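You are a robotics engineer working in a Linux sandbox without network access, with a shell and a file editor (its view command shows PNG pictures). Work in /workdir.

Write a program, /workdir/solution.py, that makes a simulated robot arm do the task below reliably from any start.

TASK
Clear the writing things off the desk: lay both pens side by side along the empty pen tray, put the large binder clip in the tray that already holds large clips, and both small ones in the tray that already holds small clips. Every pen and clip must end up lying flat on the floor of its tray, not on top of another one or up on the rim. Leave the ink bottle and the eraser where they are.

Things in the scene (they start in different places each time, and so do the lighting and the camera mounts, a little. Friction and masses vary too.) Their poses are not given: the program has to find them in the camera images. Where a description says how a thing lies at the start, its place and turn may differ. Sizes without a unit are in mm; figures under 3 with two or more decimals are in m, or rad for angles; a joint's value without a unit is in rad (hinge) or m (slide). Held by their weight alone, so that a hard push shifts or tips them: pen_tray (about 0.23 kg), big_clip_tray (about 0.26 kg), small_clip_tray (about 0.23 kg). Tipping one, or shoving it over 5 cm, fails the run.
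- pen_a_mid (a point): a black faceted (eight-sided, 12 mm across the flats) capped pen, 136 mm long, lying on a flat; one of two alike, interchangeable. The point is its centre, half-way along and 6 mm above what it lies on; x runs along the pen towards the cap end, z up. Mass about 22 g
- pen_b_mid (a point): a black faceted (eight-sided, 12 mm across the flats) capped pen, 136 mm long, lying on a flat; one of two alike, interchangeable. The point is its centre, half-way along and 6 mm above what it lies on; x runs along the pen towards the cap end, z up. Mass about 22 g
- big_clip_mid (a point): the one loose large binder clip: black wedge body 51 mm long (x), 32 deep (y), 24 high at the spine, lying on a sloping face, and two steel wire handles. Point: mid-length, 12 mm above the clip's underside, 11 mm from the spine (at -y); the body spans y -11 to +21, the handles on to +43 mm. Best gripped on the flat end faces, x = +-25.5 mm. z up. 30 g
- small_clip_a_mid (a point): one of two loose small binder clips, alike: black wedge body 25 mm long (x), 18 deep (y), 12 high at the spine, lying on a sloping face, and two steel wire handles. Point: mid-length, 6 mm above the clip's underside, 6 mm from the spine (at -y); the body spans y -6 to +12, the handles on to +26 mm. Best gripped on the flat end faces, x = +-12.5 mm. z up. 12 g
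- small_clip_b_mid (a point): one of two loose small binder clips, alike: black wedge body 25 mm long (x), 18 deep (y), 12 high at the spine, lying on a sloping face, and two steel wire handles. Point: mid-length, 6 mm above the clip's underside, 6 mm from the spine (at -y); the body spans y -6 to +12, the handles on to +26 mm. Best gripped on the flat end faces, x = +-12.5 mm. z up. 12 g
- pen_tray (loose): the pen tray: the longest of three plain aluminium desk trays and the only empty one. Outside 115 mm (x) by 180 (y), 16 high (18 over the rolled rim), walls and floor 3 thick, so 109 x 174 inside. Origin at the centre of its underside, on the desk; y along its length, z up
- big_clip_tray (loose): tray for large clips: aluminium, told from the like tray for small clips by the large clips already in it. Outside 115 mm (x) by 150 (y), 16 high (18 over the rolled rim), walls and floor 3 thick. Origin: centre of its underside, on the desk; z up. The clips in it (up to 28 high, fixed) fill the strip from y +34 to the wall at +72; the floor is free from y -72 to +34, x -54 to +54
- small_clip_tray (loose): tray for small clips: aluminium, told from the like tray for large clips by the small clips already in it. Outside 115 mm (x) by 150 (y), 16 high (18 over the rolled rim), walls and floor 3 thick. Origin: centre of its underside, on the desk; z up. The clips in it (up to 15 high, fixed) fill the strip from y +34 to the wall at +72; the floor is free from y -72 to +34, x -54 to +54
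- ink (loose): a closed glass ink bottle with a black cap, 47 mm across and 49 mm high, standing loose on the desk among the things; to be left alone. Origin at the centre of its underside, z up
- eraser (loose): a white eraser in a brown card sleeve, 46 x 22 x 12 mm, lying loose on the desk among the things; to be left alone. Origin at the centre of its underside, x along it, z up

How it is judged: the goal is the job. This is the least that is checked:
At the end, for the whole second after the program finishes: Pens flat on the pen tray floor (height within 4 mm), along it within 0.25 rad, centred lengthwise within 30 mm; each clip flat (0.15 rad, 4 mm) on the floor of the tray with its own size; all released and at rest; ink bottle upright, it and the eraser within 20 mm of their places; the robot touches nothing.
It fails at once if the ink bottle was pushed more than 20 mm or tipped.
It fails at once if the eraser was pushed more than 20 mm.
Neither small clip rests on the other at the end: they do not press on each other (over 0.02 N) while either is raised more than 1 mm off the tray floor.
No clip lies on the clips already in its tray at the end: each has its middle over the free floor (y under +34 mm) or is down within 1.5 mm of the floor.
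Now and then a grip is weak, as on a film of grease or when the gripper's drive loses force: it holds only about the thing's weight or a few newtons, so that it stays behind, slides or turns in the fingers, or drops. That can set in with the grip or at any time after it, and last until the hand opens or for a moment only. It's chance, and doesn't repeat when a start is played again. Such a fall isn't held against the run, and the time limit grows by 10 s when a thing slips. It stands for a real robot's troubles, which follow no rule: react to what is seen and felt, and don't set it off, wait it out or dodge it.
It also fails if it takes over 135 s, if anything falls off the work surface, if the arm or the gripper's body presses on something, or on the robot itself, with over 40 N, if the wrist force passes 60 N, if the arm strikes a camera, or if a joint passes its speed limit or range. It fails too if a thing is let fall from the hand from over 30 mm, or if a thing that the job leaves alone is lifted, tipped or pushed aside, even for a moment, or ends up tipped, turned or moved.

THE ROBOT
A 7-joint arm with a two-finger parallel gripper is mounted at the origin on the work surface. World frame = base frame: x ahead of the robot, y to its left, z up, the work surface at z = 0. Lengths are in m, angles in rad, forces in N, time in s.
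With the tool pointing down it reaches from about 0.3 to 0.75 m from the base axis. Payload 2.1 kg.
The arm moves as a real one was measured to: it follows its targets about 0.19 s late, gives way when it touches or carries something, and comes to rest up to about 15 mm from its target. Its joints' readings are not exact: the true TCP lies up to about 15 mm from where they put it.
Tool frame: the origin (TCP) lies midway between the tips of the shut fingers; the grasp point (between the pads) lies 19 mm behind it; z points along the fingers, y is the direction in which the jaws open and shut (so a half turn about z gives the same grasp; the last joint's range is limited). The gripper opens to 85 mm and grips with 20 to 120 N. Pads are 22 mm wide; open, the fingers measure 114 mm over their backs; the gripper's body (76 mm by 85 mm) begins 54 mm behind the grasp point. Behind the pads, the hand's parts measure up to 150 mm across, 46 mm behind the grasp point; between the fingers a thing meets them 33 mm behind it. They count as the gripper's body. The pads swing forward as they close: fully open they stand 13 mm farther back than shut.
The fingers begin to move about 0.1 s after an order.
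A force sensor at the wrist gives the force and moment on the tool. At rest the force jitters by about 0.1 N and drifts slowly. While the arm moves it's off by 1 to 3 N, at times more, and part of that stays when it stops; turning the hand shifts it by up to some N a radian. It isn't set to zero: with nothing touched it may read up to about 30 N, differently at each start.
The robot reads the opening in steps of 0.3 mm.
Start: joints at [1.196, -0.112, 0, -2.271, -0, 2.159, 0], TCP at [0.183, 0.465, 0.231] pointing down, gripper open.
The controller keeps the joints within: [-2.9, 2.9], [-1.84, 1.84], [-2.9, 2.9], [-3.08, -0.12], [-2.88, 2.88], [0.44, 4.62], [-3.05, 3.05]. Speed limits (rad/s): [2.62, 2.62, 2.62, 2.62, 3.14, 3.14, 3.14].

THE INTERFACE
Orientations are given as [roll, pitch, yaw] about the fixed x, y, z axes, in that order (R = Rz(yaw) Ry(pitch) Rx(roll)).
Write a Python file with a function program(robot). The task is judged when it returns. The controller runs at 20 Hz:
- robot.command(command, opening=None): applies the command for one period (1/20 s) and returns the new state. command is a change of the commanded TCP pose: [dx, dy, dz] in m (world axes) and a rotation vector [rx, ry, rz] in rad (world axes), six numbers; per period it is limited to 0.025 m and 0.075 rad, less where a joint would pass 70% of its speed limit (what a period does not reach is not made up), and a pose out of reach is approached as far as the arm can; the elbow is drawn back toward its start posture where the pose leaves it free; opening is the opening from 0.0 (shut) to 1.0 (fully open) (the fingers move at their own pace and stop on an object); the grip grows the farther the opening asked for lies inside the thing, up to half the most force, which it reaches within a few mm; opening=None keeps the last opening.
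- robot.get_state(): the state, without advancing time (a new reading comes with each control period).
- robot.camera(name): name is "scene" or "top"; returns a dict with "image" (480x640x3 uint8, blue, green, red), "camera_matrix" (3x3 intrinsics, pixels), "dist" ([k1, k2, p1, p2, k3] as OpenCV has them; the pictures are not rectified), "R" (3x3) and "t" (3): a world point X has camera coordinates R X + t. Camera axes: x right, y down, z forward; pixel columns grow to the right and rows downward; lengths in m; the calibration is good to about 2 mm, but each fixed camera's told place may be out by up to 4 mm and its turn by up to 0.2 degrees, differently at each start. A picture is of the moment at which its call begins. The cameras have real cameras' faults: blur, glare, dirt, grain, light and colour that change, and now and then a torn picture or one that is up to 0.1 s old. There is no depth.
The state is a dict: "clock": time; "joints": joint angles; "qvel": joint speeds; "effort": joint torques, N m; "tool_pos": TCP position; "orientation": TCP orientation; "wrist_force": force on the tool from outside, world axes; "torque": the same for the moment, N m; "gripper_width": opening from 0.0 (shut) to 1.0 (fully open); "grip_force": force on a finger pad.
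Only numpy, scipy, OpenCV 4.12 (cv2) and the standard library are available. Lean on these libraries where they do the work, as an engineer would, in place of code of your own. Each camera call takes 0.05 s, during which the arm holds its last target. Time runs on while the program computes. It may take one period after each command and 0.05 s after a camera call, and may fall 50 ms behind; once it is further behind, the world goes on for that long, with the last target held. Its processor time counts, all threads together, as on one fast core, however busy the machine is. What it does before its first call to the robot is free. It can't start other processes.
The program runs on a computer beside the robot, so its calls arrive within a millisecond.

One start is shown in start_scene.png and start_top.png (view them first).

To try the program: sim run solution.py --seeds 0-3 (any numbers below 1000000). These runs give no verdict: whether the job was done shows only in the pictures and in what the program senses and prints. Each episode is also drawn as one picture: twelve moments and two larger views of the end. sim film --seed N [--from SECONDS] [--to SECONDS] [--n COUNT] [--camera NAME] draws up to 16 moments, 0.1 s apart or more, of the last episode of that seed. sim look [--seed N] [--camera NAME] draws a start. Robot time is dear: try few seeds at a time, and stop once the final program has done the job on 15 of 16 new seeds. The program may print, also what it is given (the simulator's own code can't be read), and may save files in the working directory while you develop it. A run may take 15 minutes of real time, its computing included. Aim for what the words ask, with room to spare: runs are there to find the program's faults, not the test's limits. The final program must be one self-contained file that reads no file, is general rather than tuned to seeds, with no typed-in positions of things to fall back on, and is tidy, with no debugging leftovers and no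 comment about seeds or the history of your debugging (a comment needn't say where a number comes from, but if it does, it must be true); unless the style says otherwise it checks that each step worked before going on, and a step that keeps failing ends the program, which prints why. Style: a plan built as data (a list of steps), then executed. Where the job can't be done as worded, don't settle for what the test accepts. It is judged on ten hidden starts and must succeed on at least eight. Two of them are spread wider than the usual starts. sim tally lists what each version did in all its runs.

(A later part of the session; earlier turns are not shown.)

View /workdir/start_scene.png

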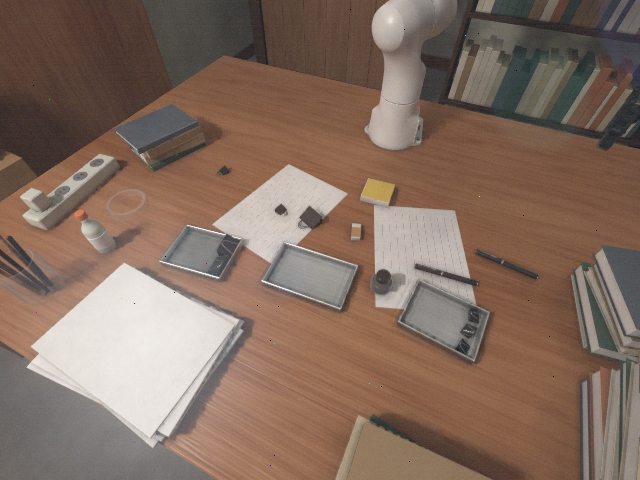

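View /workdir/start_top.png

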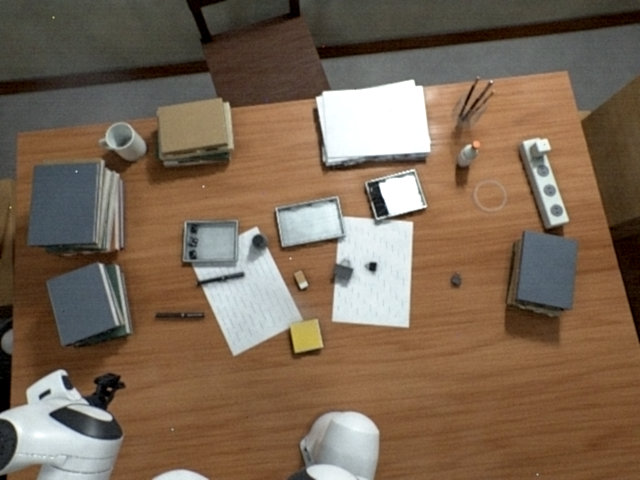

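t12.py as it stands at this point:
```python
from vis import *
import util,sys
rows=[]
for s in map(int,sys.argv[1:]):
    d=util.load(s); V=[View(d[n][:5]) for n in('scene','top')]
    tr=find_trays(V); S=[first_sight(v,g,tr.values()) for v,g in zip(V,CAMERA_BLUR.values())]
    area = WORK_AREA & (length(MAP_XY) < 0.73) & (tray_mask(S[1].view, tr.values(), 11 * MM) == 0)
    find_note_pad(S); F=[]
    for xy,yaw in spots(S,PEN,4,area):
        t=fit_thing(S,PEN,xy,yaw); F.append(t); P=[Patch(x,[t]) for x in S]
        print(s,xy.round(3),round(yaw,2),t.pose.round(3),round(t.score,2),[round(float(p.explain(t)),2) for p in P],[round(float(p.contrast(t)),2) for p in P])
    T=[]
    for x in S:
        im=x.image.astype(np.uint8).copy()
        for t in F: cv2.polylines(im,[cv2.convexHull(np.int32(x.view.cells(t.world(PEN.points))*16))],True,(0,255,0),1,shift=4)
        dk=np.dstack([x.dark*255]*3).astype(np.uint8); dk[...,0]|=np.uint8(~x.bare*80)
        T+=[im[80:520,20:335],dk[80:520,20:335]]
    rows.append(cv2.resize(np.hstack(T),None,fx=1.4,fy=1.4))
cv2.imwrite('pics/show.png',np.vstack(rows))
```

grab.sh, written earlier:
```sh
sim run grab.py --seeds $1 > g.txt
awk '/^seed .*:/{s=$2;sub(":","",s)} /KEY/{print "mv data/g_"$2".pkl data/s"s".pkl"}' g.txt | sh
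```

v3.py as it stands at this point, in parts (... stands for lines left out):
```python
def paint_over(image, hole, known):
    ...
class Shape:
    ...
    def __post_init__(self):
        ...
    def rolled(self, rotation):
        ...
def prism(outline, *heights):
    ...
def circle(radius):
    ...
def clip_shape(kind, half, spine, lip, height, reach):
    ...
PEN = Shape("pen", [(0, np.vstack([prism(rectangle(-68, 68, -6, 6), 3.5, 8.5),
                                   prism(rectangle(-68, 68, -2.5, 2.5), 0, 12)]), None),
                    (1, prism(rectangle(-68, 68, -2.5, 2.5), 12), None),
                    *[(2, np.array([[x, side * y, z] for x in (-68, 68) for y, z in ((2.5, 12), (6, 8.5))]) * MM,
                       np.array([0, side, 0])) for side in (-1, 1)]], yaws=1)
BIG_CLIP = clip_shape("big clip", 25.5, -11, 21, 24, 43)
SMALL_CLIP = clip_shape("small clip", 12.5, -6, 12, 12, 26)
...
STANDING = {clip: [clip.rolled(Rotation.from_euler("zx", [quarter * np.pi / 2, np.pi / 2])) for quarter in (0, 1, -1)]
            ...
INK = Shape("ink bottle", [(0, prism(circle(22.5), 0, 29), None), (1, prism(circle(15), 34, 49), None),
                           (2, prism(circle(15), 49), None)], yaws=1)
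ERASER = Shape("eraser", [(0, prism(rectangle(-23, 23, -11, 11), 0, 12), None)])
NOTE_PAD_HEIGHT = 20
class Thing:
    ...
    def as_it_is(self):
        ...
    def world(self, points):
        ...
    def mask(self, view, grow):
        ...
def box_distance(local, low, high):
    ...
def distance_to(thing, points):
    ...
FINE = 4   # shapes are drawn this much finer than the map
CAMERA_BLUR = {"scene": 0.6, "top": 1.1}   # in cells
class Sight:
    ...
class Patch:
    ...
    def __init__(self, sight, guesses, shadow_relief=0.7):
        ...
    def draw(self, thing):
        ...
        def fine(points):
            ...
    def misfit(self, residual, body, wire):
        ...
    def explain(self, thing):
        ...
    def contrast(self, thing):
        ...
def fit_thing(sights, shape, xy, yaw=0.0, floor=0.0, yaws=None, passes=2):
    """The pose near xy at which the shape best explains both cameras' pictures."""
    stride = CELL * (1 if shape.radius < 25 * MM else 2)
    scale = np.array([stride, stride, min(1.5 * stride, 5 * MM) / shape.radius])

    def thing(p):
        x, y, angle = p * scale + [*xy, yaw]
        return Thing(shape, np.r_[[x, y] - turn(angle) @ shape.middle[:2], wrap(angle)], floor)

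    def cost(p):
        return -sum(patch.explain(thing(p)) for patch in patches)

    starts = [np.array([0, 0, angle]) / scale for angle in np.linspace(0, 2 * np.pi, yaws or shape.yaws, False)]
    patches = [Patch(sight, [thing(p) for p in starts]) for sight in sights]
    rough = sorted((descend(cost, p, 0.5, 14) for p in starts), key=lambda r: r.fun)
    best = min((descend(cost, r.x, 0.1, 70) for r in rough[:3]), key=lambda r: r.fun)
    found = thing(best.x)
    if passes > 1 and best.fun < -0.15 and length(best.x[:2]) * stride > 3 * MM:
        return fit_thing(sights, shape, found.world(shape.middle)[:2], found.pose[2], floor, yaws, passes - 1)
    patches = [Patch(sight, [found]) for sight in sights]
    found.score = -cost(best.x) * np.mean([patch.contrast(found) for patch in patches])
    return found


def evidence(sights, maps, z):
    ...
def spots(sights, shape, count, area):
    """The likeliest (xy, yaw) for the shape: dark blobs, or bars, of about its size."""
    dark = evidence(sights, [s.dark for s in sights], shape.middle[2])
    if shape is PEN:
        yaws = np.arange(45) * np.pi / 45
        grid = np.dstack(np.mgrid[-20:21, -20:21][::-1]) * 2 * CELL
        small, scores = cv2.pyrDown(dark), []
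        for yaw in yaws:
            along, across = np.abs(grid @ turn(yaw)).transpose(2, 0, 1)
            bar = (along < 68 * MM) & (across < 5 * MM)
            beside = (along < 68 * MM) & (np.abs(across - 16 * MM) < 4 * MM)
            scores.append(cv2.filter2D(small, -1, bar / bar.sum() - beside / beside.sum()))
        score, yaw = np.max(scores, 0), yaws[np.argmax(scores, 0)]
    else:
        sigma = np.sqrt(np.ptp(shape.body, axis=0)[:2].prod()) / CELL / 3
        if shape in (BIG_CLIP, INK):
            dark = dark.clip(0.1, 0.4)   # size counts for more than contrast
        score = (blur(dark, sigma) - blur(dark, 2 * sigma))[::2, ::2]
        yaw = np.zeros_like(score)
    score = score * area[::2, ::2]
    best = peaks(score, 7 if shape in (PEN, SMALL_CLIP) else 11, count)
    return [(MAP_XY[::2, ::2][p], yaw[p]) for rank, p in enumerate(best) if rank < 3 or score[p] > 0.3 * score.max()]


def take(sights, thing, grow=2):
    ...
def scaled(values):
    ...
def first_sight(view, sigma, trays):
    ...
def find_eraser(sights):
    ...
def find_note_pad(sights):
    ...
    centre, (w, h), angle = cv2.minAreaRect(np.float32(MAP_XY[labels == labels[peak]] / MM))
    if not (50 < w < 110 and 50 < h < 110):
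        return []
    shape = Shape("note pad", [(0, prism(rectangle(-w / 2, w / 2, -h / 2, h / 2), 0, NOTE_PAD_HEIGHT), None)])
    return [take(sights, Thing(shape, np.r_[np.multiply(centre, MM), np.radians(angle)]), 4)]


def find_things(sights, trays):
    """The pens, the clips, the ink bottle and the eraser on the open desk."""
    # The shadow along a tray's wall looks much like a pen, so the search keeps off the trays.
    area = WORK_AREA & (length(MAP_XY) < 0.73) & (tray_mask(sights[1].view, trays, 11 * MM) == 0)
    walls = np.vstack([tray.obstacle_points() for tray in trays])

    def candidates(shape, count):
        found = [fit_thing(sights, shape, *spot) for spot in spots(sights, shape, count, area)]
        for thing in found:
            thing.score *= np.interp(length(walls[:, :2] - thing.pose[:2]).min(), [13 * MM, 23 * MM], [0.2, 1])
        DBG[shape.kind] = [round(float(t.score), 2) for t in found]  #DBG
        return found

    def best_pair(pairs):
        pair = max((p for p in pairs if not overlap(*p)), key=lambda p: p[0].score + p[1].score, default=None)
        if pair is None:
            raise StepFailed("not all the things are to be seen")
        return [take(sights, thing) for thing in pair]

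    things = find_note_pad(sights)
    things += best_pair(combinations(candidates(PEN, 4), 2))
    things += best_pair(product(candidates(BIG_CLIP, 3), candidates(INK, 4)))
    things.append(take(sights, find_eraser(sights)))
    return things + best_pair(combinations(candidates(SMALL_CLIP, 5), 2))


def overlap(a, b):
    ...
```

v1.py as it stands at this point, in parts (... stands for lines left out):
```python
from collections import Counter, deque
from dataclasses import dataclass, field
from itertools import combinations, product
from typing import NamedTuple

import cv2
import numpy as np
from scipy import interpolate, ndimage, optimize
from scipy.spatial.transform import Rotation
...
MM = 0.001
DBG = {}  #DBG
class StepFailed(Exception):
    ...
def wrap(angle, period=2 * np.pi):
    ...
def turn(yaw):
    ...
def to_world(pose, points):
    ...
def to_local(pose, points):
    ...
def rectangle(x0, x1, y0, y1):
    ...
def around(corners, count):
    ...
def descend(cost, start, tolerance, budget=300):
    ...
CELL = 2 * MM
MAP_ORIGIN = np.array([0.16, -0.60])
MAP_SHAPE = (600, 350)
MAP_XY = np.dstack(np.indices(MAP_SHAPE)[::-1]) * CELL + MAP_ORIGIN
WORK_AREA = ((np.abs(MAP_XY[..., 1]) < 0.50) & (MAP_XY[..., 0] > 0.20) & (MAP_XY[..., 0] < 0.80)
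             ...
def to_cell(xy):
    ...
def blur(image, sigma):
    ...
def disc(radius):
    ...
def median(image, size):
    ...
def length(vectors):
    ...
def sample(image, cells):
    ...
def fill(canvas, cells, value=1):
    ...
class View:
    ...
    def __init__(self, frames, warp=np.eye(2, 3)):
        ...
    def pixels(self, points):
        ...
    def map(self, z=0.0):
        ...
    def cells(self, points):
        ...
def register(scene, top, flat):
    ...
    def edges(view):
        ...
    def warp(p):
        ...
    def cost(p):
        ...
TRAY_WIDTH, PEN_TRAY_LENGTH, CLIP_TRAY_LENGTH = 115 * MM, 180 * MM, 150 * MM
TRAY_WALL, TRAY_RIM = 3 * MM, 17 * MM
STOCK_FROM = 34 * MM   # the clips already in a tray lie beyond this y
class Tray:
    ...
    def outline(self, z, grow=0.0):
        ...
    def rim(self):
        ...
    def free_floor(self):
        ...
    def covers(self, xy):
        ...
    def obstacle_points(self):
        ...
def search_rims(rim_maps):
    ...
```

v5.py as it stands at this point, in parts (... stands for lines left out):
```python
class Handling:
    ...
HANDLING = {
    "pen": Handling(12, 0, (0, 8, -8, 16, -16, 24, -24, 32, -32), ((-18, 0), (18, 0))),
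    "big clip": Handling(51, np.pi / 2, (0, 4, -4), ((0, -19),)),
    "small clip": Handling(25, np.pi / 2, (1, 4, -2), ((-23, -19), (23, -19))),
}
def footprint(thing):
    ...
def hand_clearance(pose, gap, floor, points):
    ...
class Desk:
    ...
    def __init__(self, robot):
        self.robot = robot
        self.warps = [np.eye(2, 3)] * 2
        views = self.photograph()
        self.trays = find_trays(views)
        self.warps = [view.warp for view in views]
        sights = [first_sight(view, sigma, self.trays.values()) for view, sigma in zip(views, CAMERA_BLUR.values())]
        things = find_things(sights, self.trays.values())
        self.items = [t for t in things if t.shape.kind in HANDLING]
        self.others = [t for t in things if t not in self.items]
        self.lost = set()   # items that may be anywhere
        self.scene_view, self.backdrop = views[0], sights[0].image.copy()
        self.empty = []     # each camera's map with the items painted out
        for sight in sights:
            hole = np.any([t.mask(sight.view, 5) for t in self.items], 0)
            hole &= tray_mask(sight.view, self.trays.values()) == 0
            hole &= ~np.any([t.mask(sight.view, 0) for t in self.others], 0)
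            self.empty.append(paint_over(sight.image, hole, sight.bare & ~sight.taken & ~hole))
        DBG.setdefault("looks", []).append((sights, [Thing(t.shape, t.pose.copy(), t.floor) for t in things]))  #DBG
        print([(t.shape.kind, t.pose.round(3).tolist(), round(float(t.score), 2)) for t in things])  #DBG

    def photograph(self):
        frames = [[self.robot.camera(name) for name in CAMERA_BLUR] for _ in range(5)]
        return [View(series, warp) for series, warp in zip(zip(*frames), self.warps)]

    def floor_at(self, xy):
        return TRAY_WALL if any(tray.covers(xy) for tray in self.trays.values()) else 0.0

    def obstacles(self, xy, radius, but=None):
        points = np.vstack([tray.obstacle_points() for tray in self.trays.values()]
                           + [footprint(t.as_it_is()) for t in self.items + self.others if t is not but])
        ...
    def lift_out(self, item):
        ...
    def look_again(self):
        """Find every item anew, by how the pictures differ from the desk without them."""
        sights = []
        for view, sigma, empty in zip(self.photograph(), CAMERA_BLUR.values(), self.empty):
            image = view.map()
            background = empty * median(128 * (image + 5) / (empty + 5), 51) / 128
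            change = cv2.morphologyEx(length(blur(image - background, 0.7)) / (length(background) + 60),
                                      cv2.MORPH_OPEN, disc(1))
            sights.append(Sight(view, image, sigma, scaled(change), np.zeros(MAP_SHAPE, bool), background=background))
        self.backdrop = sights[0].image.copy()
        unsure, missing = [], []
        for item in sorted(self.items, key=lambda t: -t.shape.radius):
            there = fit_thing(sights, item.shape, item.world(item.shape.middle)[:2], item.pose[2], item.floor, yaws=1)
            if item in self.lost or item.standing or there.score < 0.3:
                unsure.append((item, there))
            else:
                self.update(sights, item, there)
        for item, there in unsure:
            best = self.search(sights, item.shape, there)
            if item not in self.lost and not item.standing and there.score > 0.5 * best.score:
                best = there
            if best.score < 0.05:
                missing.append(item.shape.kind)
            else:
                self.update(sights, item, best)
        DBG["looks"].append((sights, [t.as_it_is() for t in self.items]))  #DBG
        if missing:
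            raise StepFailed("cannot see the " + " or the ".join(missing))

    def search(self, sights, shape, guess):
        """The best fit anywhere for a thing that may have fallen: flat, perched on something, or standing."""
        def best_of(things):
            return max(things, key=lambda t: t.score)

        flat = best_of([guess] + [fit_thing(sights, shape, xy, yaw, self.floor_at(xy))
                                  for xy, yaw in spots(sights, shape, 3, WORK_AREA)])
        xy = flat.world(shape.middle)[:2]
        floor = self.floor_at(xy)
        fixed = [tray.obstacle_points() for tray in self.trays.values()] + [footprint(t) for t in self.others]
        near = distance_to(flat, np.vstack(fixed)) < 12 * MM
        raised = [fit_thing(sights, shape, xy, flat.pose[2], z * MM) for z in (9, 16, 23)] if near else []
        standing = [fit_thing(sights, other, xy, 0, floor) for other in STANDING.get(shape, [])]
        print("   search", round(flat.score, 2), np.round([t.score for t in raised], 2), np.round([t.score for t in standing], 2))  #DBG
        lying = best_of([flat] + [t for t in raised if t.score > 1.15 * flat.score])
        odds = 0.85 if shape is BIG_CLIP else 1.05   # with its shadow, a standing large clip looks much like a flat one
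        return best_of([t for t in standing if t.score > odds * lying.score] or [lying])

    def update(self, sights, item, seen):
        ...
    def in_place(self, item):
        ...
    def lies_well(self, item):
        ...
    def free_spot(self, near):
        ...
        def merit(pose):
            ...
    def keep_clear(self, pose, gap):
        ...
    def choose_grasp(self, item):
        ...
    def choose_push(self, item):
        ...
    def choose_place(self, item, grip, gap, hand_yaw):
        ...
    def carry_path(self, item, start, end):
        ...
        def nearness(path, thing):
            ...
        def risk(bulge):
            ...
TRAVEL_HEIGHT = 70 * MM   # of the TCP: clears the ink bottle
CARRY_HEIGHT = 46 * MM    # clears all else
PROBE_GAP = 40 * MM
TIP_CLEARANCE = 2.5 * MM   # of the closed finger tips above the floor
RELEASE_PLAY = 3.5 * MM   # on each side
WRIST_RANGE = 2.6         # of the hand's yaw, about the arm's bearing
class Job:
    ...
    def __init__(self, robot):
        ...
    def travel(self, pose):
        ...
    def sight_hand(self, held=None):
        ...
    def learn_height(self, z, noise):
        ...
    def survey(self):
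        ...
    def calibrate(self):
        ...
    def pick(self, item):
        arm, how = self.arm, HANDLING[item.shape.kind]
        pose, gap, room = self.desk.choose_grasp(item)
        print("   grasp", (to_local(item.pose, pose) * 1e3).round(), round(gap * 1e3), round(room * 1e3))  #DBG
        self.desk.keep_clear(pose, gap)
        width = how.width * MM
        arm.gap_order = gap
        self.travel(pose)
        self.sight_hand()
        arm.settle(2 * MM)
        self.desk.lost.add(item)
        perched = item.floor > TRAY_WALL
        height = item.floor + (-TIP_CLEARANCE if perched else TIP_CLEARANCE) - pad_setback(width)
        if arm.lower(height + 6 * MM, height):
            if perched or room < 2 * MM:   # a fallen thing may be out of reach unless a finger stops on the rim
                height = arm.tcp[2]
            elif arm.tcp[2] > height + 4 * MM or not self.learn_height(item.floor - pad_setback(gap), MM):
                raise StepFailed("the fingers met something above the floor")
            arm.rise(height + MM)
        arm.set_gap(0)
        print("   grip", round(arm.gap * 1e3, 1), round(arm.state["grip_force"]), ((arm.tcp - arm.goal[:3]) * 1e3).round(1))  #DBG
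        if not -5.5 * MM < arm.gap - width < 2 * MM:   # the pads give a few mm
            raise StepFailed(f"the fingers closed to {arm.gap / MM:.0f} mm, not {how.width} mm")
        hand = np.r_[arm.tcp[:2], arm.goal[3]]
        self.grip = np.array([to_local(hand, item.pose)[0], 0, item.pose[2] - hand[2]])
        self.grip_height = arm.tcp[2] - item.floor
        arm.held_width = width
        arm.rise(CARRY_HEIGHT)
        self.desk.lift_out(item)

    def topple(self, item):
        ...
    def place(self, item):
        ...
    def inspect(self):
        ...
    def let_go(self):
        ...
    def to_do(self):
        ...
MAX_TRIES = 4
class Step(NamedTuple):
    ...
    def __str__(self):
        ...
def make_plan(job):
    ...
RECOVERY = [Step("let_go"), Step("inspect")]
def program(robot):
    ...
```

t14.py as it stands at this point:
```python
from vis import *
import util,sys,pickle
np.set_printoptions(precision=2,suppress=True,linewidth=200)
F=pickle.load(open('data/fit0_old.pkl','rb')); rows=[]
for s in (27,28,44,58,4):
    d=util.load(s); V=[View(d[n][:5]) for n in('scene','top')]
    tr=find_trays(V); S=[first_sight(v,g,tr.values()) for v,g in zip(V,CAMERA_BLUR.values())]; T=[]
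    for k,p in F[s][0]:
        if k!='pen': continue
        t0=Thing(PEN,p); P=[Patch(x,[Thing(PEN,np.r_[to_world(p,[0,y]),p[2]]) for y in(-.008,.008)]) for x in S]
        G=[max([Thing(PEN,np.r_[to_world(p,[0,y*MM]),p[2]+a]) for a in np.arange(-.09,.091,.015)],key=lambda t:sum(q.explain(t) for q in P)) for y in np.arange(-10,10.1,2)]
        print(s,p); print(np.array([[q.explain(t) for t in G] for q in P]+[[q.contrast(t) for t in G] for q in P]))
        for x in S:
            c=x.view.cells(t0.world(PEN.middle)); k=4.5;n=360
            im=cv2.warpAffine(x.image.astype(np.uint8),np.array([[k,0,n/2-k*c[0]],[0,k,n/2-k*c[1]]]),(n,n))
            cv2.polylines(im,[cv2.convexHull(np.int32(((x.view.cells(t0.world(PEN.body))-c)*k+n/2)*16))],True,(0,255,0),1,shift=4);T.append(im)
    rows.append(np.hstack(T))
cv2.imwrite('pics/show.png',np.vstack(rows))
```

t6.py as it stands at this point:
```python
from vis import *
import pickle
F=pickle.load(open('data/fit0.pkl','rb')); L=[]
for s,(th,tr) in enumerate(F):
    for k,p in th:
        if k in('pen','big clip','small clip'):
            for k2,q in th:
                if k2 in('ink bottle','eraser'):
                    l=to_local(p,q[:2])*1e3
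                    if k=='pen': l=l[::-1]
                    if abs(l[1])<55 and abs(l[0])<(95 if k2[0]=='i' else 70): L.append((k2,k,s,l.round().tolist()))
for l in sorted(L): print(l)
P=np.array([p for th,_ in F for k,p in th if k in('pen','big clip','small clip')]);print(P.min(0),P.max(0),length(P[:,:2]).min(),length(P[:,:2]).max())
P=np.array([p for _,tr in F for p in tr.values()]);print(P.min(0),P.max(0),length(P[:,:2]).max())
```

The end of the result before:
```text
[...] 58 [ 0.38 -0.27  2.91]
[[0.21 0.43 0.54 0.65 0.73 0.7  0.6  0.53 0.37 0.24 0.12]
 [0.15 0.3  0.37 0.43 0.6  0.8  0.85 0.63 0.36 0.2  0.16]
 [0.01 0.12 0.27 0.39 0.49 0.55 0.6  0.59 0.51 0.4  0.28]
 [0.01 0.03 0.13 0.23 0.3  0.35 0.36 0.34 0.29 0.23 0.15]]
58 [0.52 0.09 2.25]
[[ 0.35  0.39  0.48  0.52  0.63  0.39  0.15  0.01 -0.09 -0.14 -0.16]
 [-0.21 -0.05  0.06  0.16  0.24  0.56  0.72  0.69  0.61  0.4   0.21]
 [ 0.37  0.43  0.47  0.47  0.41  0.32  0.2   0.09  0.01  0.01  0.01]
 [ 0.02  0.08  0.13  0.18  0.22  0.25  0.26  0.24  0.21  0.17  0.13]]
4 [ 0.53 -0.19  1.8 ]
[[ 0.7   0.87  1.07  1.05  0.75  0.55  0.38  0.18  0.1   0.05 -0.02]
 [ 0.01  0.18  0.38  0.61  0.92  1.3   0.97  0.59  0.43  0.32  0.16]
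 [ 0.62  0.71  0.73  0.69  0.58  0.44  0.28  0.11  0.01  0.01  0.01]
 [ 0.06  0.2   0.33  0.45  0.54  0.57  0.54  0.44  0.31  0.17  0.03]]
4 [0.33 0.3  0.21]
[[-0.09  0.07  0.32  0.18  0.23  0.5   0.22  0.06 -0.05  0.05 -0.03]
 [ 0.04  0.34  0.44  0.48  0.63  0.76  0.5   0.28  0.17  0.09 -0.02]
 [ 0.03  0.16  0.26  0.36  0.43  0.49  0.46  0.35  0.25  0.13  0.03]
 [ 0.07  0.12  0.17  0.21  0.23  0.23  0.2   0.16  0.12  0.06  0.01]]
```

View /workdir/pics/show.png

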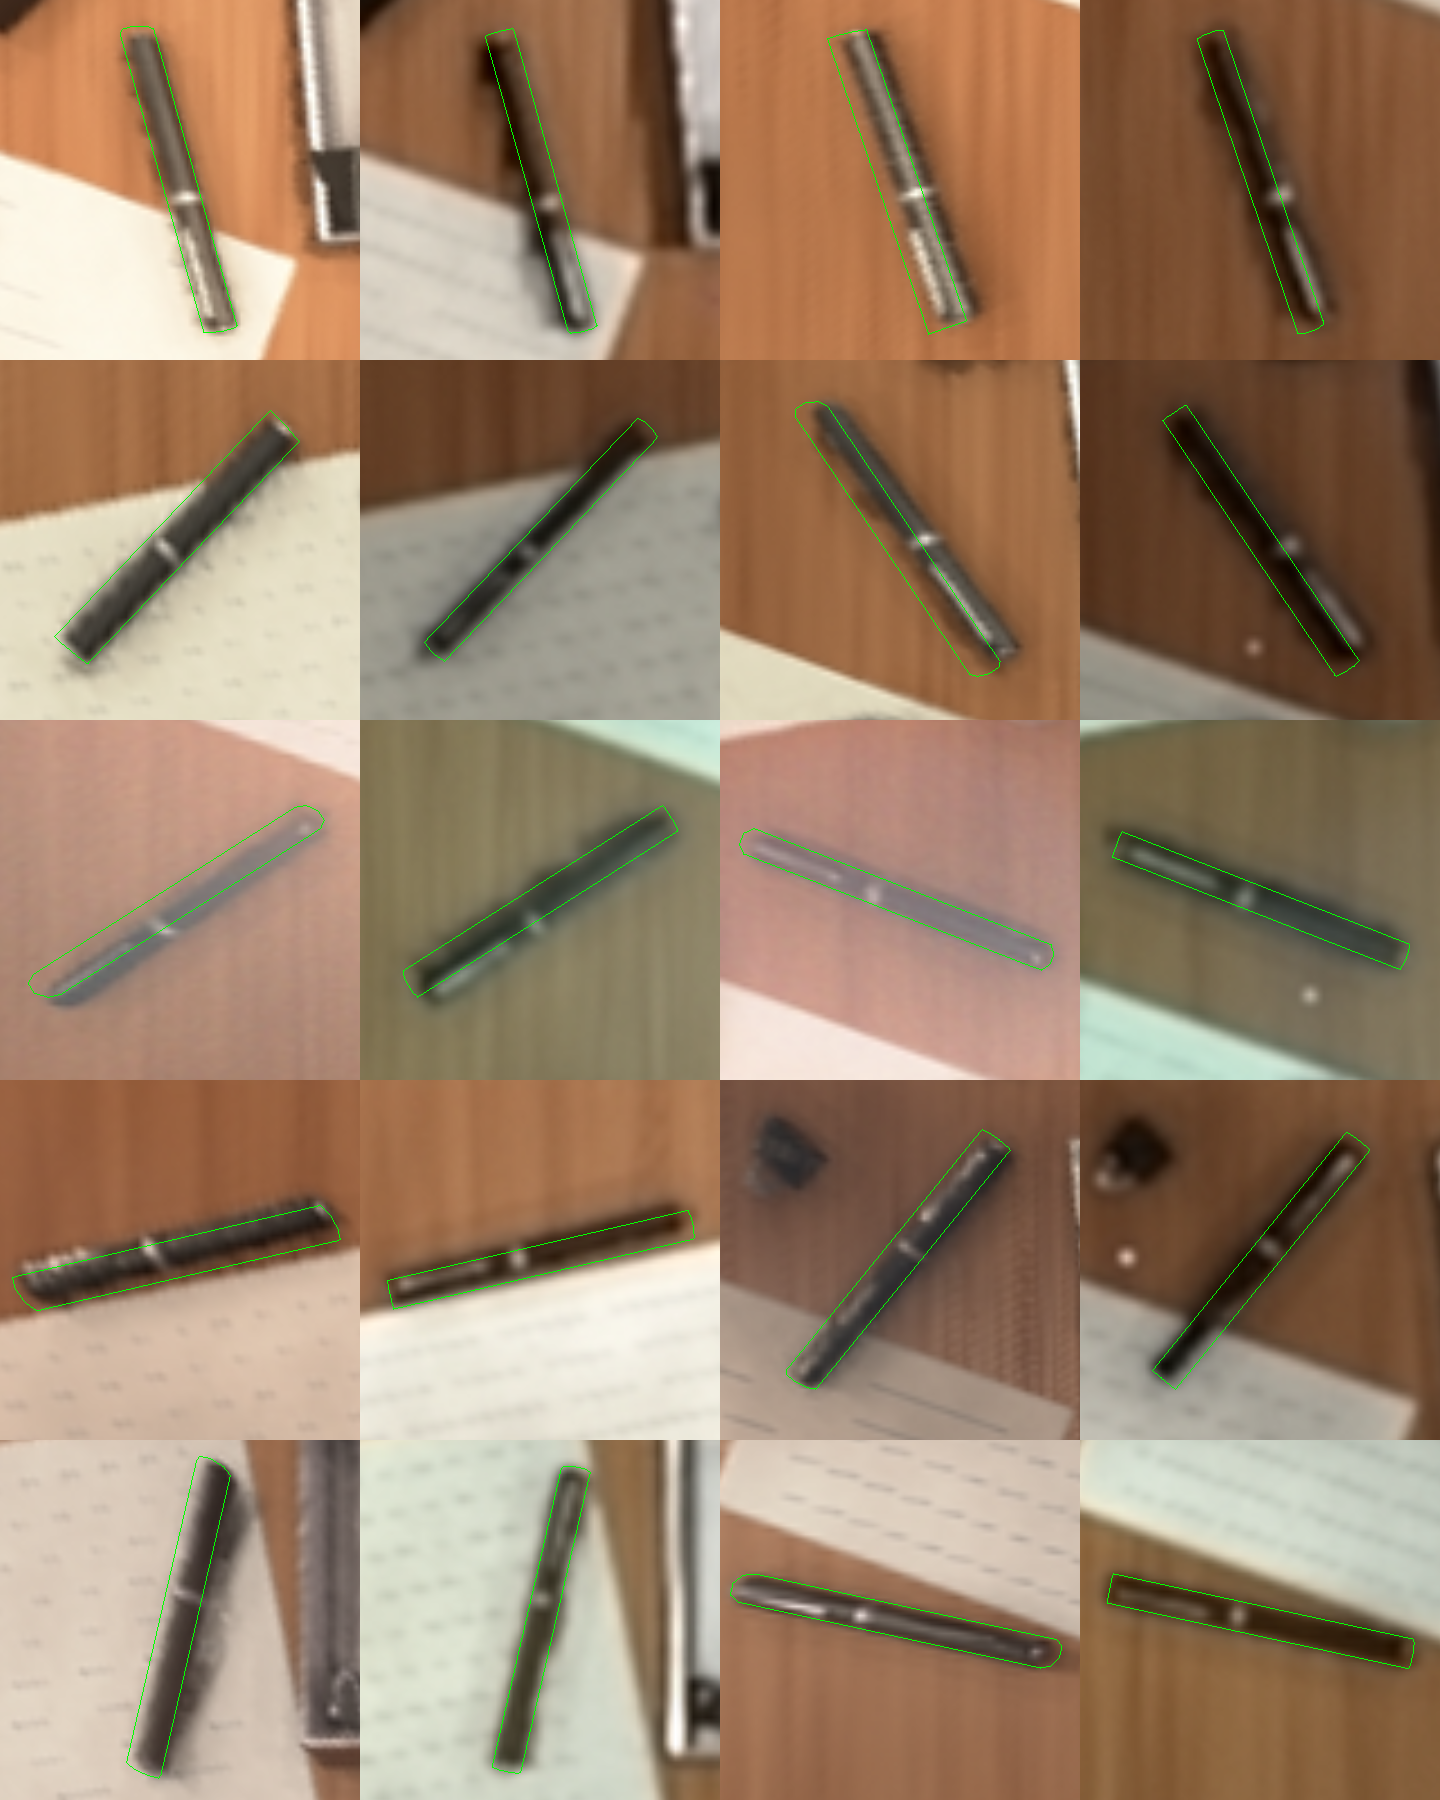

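```bash
cd /workdir; cat > ed.py <<'E'
def sub(f,*pairs):
    s=open(f).read()
    for a,b in pairs:
        assert s.count(a)==1,a
        s=s.replace(a,b)
    open(f,'w').write(s)
E
python3 - <<'E'
from ed import sub
sub('v3.py',
("""        return -sum(patch.explain(thing(p)) for patch in patches)
""","""        guess = thing(p)
        black = 1.5 * sum(patch.contrast(guess) for patch in patches) if shape is PEN else 0   # the pen, not its shadow
        return -sum(patch.explain(guess) for patch in patches) - black
"""),
("""    found.score = -cost(best.x) * np.mean([patch.contrast(found) for patch in patches])""",
 """    found.score = sum(p.explain(found) for p in patches) * np.mean([p.contrast(found) for p in patches])"""),
("""            along, across = np.abs(grid @ turn(yaw)).transpose(2, 0, 1)
            bar = (along < 68 * MM) & (across < 5 * MM)
            beside = (along < 68 * MM) & (np.abs(across - 16 * MM) < 4 * MM)
            scores.append(cv2.filter2D(small, -1, bar / bar.sum() - beside / beside.sum()))
""","""            along, across = np.abs(grid @ turn(yaw)).transpose(2, 0, 1)
            bar = (along < 22 * MM) & (across < 5 * MM)
            beside = (along < 22 * MM) & (np.abs(across - 16 * MM) < 4 * MM)
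            third = np.sqrt(cv2.filter2D(small, -1, bar / bar.sum() - beside / beside.sum()).clip(0))
            step = np.round(turn(yaw)[::-1, 0] * 45 * MM / (2 * CELL)).astype(int)
            thirds = np.array([np.roll(third, k * step, (0, 1)) for k in (-1, 0, 1)])
            scores.append(thirds.min(0) + thirds.mean(0))   # a faint long bar must beat a short black one
"""),
("np.mgrid[-20:21, -20:21]","np.mgrid[-8:9, -8:9]"),
('''def find_things(sights, trays):
    """The pens, the clips, the ink bottle and the eraser on the open desk."""
    # The shadow along a tray's wall looks much like a pen, so the search keeps off the trays.
    area = WORK_AREA & (length(MAP_XY) < 0.73) & (tray_mask(sights[1].view, trays, 11 * MM) == 0)
    walls = np.vstack([tray.obstacle_points() for tray in trays])

    def candidates(shape, count):
        found = [fit_thing(sights, shape, *spot) for spot in spots(sights, shape, count, area)]
        for thing in found:
            thing.score *= np.interp(length(walls[:, :2] - thing.pose[:2]).min(), [13 * MM, 23 * MM], [0.2, 1])
        DBG[shape.kind] = [round(float(t.score), 2) for t in found]  #DBG
        return found

''','''def on_open_desk(sights, trays, shape, count):
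    """Up to count candidates for the shape. The shadow along a tray's wall can pass for a thing, so it counts less."""
    area = WORK_AREA & (length(MAP_XY) < 0.73) & (tray_mask(sights[1].view, trays, 11 * MM) == 0)
    walls = np.vstack([tray.obstacle_points() for tray in trays])
    found = [fit_thing(sights, shape, *spot) for spot in spots(sights, shape, count, area)]
    for thing in found:
        thing.score *= np.interp(length(walls[:, :2] - thing.pose[:2]).min(), [13 * MM, 23 * MM], [0.2, 1])
    DBG[shape.kind] = [round(float(t.score), 2) for t in found]  #DBG
    return found


def find_things(sights, trays):
    """The pens, the clips, the ink bottle and the eraser on the open desk."""
'''),
("""    things = find_note_pad(sights)
    things += best_pair(combinations(candidates(PEN, 4), 2))""","""    candidates = partial(on_open_desk, sights, trays)
    things = find_note_pad(sights)
    things += best_pair(combinations(candidates(PEN, 5), 2))"""))
sub('v1.py',("from itertools","from functools import partial\nfrom itertools"))
sub('v5.py',
("""        sights = [first_sight(view, sigma, self.trays.values()) for view, sigma in zip(views, CAMERA_BLUR.values())]
""","""        sights = self.first_sights(views)
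"""),
("""        self.lost = set()   # items that may be anywhere
""","""        self.lost = set()   # items that may be anywhere
        self.ungripped = {item: [] for item in self.items}   # items never yet held, and where they were tried in vain
"""),
("""        self.empty = []     # each camera's map with the items painted out
        for sight in sights:
            hole = np.any([t.mask(sight.view, 5) for t in self.items], 0)
            hole &= tray_mask(sight.view, self.trays.values()) == 0
            hole &= ~np.any([t.mask(sight.view, 0) for t in self.others], 0)
            self.empty.append(paint_over(sight.image, hole, sight.bare & ~sight.taken & ~hole))
""","""        self.empty = [self.paint_out(sight) for sight in sights]
"""),
("""    def floor_at(self, xy):""",'''    def first_sights(self, views):
        return [first_sight(view, sigma, self.trays.values()) for view, sigma in zip(views, CAMERA_BLUR.values())]

    def paint_out(self, sight):
        """The sight's map without the items that lie on the open desk."""
        hole = np.any([t.mask(sight.view, 5) for t in self.items], 0)
        hole &= tray_mask(sight.view, self.trays.values()) == 0
        hole &= ~np.any([t.mask(sight.view, 0) for t in self.others], 0)
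        return paint_over(sight.image, hole, sight.bare & ~sight.taken & ~hole)

    def floor_at(self, xy):'''),
("""        for item, there in unsure:
            best = self.search(sights, item.shape, there)
""","""        for item, there in sorted(unsure, key=lambda pair: pair[0] in self.ungripped):
            if item in self.ungripped:
                self.find_afresh(sights, item)
                continue
            best = self.search(sights, item.shape, there)
"""),
("""    def search(self, sights, shape, guess):""",'''    def find_afresh(self, sights, item):
        """Seek an item that has never been held as at the start, since the survey may have mistaken it."""
        fresh, tried = self.first_sights([sight.view for sight in sights]), self.ungripped[item]
        for thing in self.items + self.others:
            if thing is not item:
                take(fresh, thing.as_it_is())
        if item in self.lost:
            tried.append(item.pose[:2])
        found = max(on_open_desk(fresh, self.trays.values(), item.shape, 5), default=None,
                    key=lambda t: t.score * 0.5 ** sum(length(t.pose[:2] - xy) < 15 * MM for xy in tried))
        if found is None or found.score < 0.05:
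            raise StepFailed(f"cannot see the {item.shape.kind}")
        before = item.as_it_is()
        self.update(sights, item, found)
        for sight, new in zip(sights, fresh):
            changed = before.mask(sight.view, 5) | found.mask(sight.view, 5)
            sight.background[changed] = self.paint_out(new)[changed]
        self.empty = [sight.background for sight in sights]

    def search(self, sights, shape, guess):'''),
("""        hand = np.r_[arm.tcp[:2], arm.goal[3]]
""","""        self.desk.ungripped.pop(item, None)
        hand = np.r_[arm.tcp[:2], arm.goal[3]]
"""))
E
cat v1.py v2.py v3.py > vis.py; python3 t12.py 209 27 28; cp t4.out t4_old.out; OMP_NUM_THREADS=1 python3 t4.py 0 96 > t4.out
cat > cmp.py <<'E'
import pickle,numpy as np,re,sys
if len(sys.argv)<2:
  a=pickle.load(open('data/fit0_old.pkl','rb'));b=pickle.load(open('data/fit0.pkl','rb'))
  for s,(x,y) in enumerate(zip(a,b)):
    for k,p in y[0]:
        d=min([np.linalg.norm(p[:2]-q[:2]) for kk,q in x[0] if kk==k] or [9])
        if d>.003: print(s,k,round(d*1e3),end='; ')
R=[l for l in open(sys.argv[1] if sys.argv[1:] else 't4.out')]
for k,i in (('p',1),('s',1),('e',0)):
    v=[((eval(re.search(k+r'(\[.*?\])',l).group(1))+[0,0])[:3],l.split()[0]) for l in R]
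    print('\n',k,sorted(v,key=lambda x:x[0][i]-x[0][i+1])[:8])
print(sorted((float(l.split()[3]),l.split()[0]) for l in R)[:4], max(l.split()[2] for l in R))
E
python3 cmp.py; sh grab.sh 300-347; OMP_NUM_THREADS=1 python3 t4.py 300 348 > t4b.out; python3 cmp.py t4b.out
```

View /workdir/pics/o0.png

View /workdir/pics/o1.png

```text
209 [ 0.404 -0.204] 1.95 [ 0.407 -0.207  1.963] 0.58 [1.04, 0.57] [0.46, 0.27]
209 [ 0.584 -0.192] 1.4 [ 0.584 -0.192  1.373] 0.28 [1.41, 0.32] [0.3, 0.02]
209 [0.444 0.088] 2.16 [0.446 0.081 2.063] 0.18 [0.44, 0.71] [0.12, 0.2]
209 [0.44 0.22] 0.42 [0.483 0.24  0.345] -0.0 [0.01, -0.07] [0.06, 0.02]
27 [0.548 0.12 ] 1.26 [0.55  0.119 1.301] 0.24 [0.39, 0.38] [0.45, 0.18]
27 [0.308 0.364] 1.19 [0.312 0.371 1.217] 0.17 [0.57, 0.15] [0.34, 0.12]
27 [ 0.492 -0.056] 0.14 [ 0.515 -0.05   0.242] 0.04 [0.05, 0.24] [0.18, 0.11]
27 [ 0.516 -0.064] 0.07 [ 0.505 -0.018 -0.984] 0.0 [0.03, 0.01] [0.08, 0.05]
28 [ 0.416 -0.228] 2.37 [ 0.421 -0.232  2.333] 1.3 [1.17, 1.4] [0.59, 0.43]
28 [0.48  0.032] 0.98 [0.486 0.043 0.969] 0.2 [0.39, 0.36] [0.38, 0.16]
28 [0.464 0.204] 2.02 [0.467 0.2   1.988] -0.05 [-0.11, -0.29] [0.15, 0.12]
28 [ 0.54  -0.248] 1.75 [ 0.598 -0.234  0.217] 0.01 [0.14, 0.17] [0.08, 0.01]
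4 pen 4; 7 pen 5; 27 pen 7; 28 pen 7; 44 pen 4; 76 pen 3; 81 pen 5; 
 p [([1.17, 0.68, 0.68], '12'), ([1.03, 0.64, 0.64], '54'), ([1.3, 1.25, 1.24], '16'), ([0.85, 0.24, 0.2], '8'), ([1.44, 0.16, 0.05], '71'), ([0.97, 0.16, 0.05], '83'), ([0.24, 0.17, 0.04], '27'), ([0.87, 0.26, 0.1], '94')]

 s [([1.32, 0.27, 0.25], '73'), ([2.3, 1.05, 0.94], '45'), ([0.81, 0.58, 0.39], '80'), ([1.06, 0.43, 0.22], '62'), ([1.67, 0.78, 0.55], '49'), ([1.88, 0.39, 0.16], '8'), ([1.41, 0.32, 0.03], '20'), ([1.1, 0.56, 0.26], '40')]

 e [([1.78, 1.58, 0], '72'), ([2.96, 2.6, 0], '27'), ([2.32, 1.96, 0], '83'), ([1.93, 1.55, 0], '44'), ([2.29, 1.79, 0], '21'), ([2.19, 1.68, 0], '39'), ([2.66, 2.02, 0], '92'), ([2.65, 1.99, 0], '17')]
[(1.48, '51'), (2.27, '18'), (2.43, '48'), (2.54, '17')] 6.1s

 p [([0.88, 0.09, -0.0], '341'), ([0.91, 0.2, 0.02], '327'), ([0.39, 0.25, 0.05], '304'), ([1.17, 0.34, 0.13], '329'), ([0.55, 0.39, 0.16], '346'), ([0.5, 0.25, 0.01], '307'), ([1.29, 0.28, 0.04], '342'), ([0.57, 0.29, 0.04], '343')]

 s [([0.93, 0.22, 0.2], '317'), ([1.88, 0.7, 0.64], '323'), ([1.8, 0.87, 0.66], '308'), ([1.42, 1.0, 0.74], '332'), ([2.18, 0.7, 0.41], '310'), ([1.59, 0.63, 0.34], '314'), ([1.28, 0.69, 0.19], '329'), ([1.95, 0.93, 0.43], '328')]

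 e [([1.97, 1.97, 0], '328'), ([1.91, 1.79, 0], '320'), ([4.05, 3.54, 0], '323'), ([2.21, 1.69, 0], '347'), ([1.92, 1.39, 0], '301'), ([3.08, 2.5, 0], '336'), ([2.11, 1.41, 0], '304'), ([2.85, 2.1, 0], '327')]
[(0.11, '313'), (1.93, '309'), (2.19, '322'), (2.25, '308')] 6.2s
```

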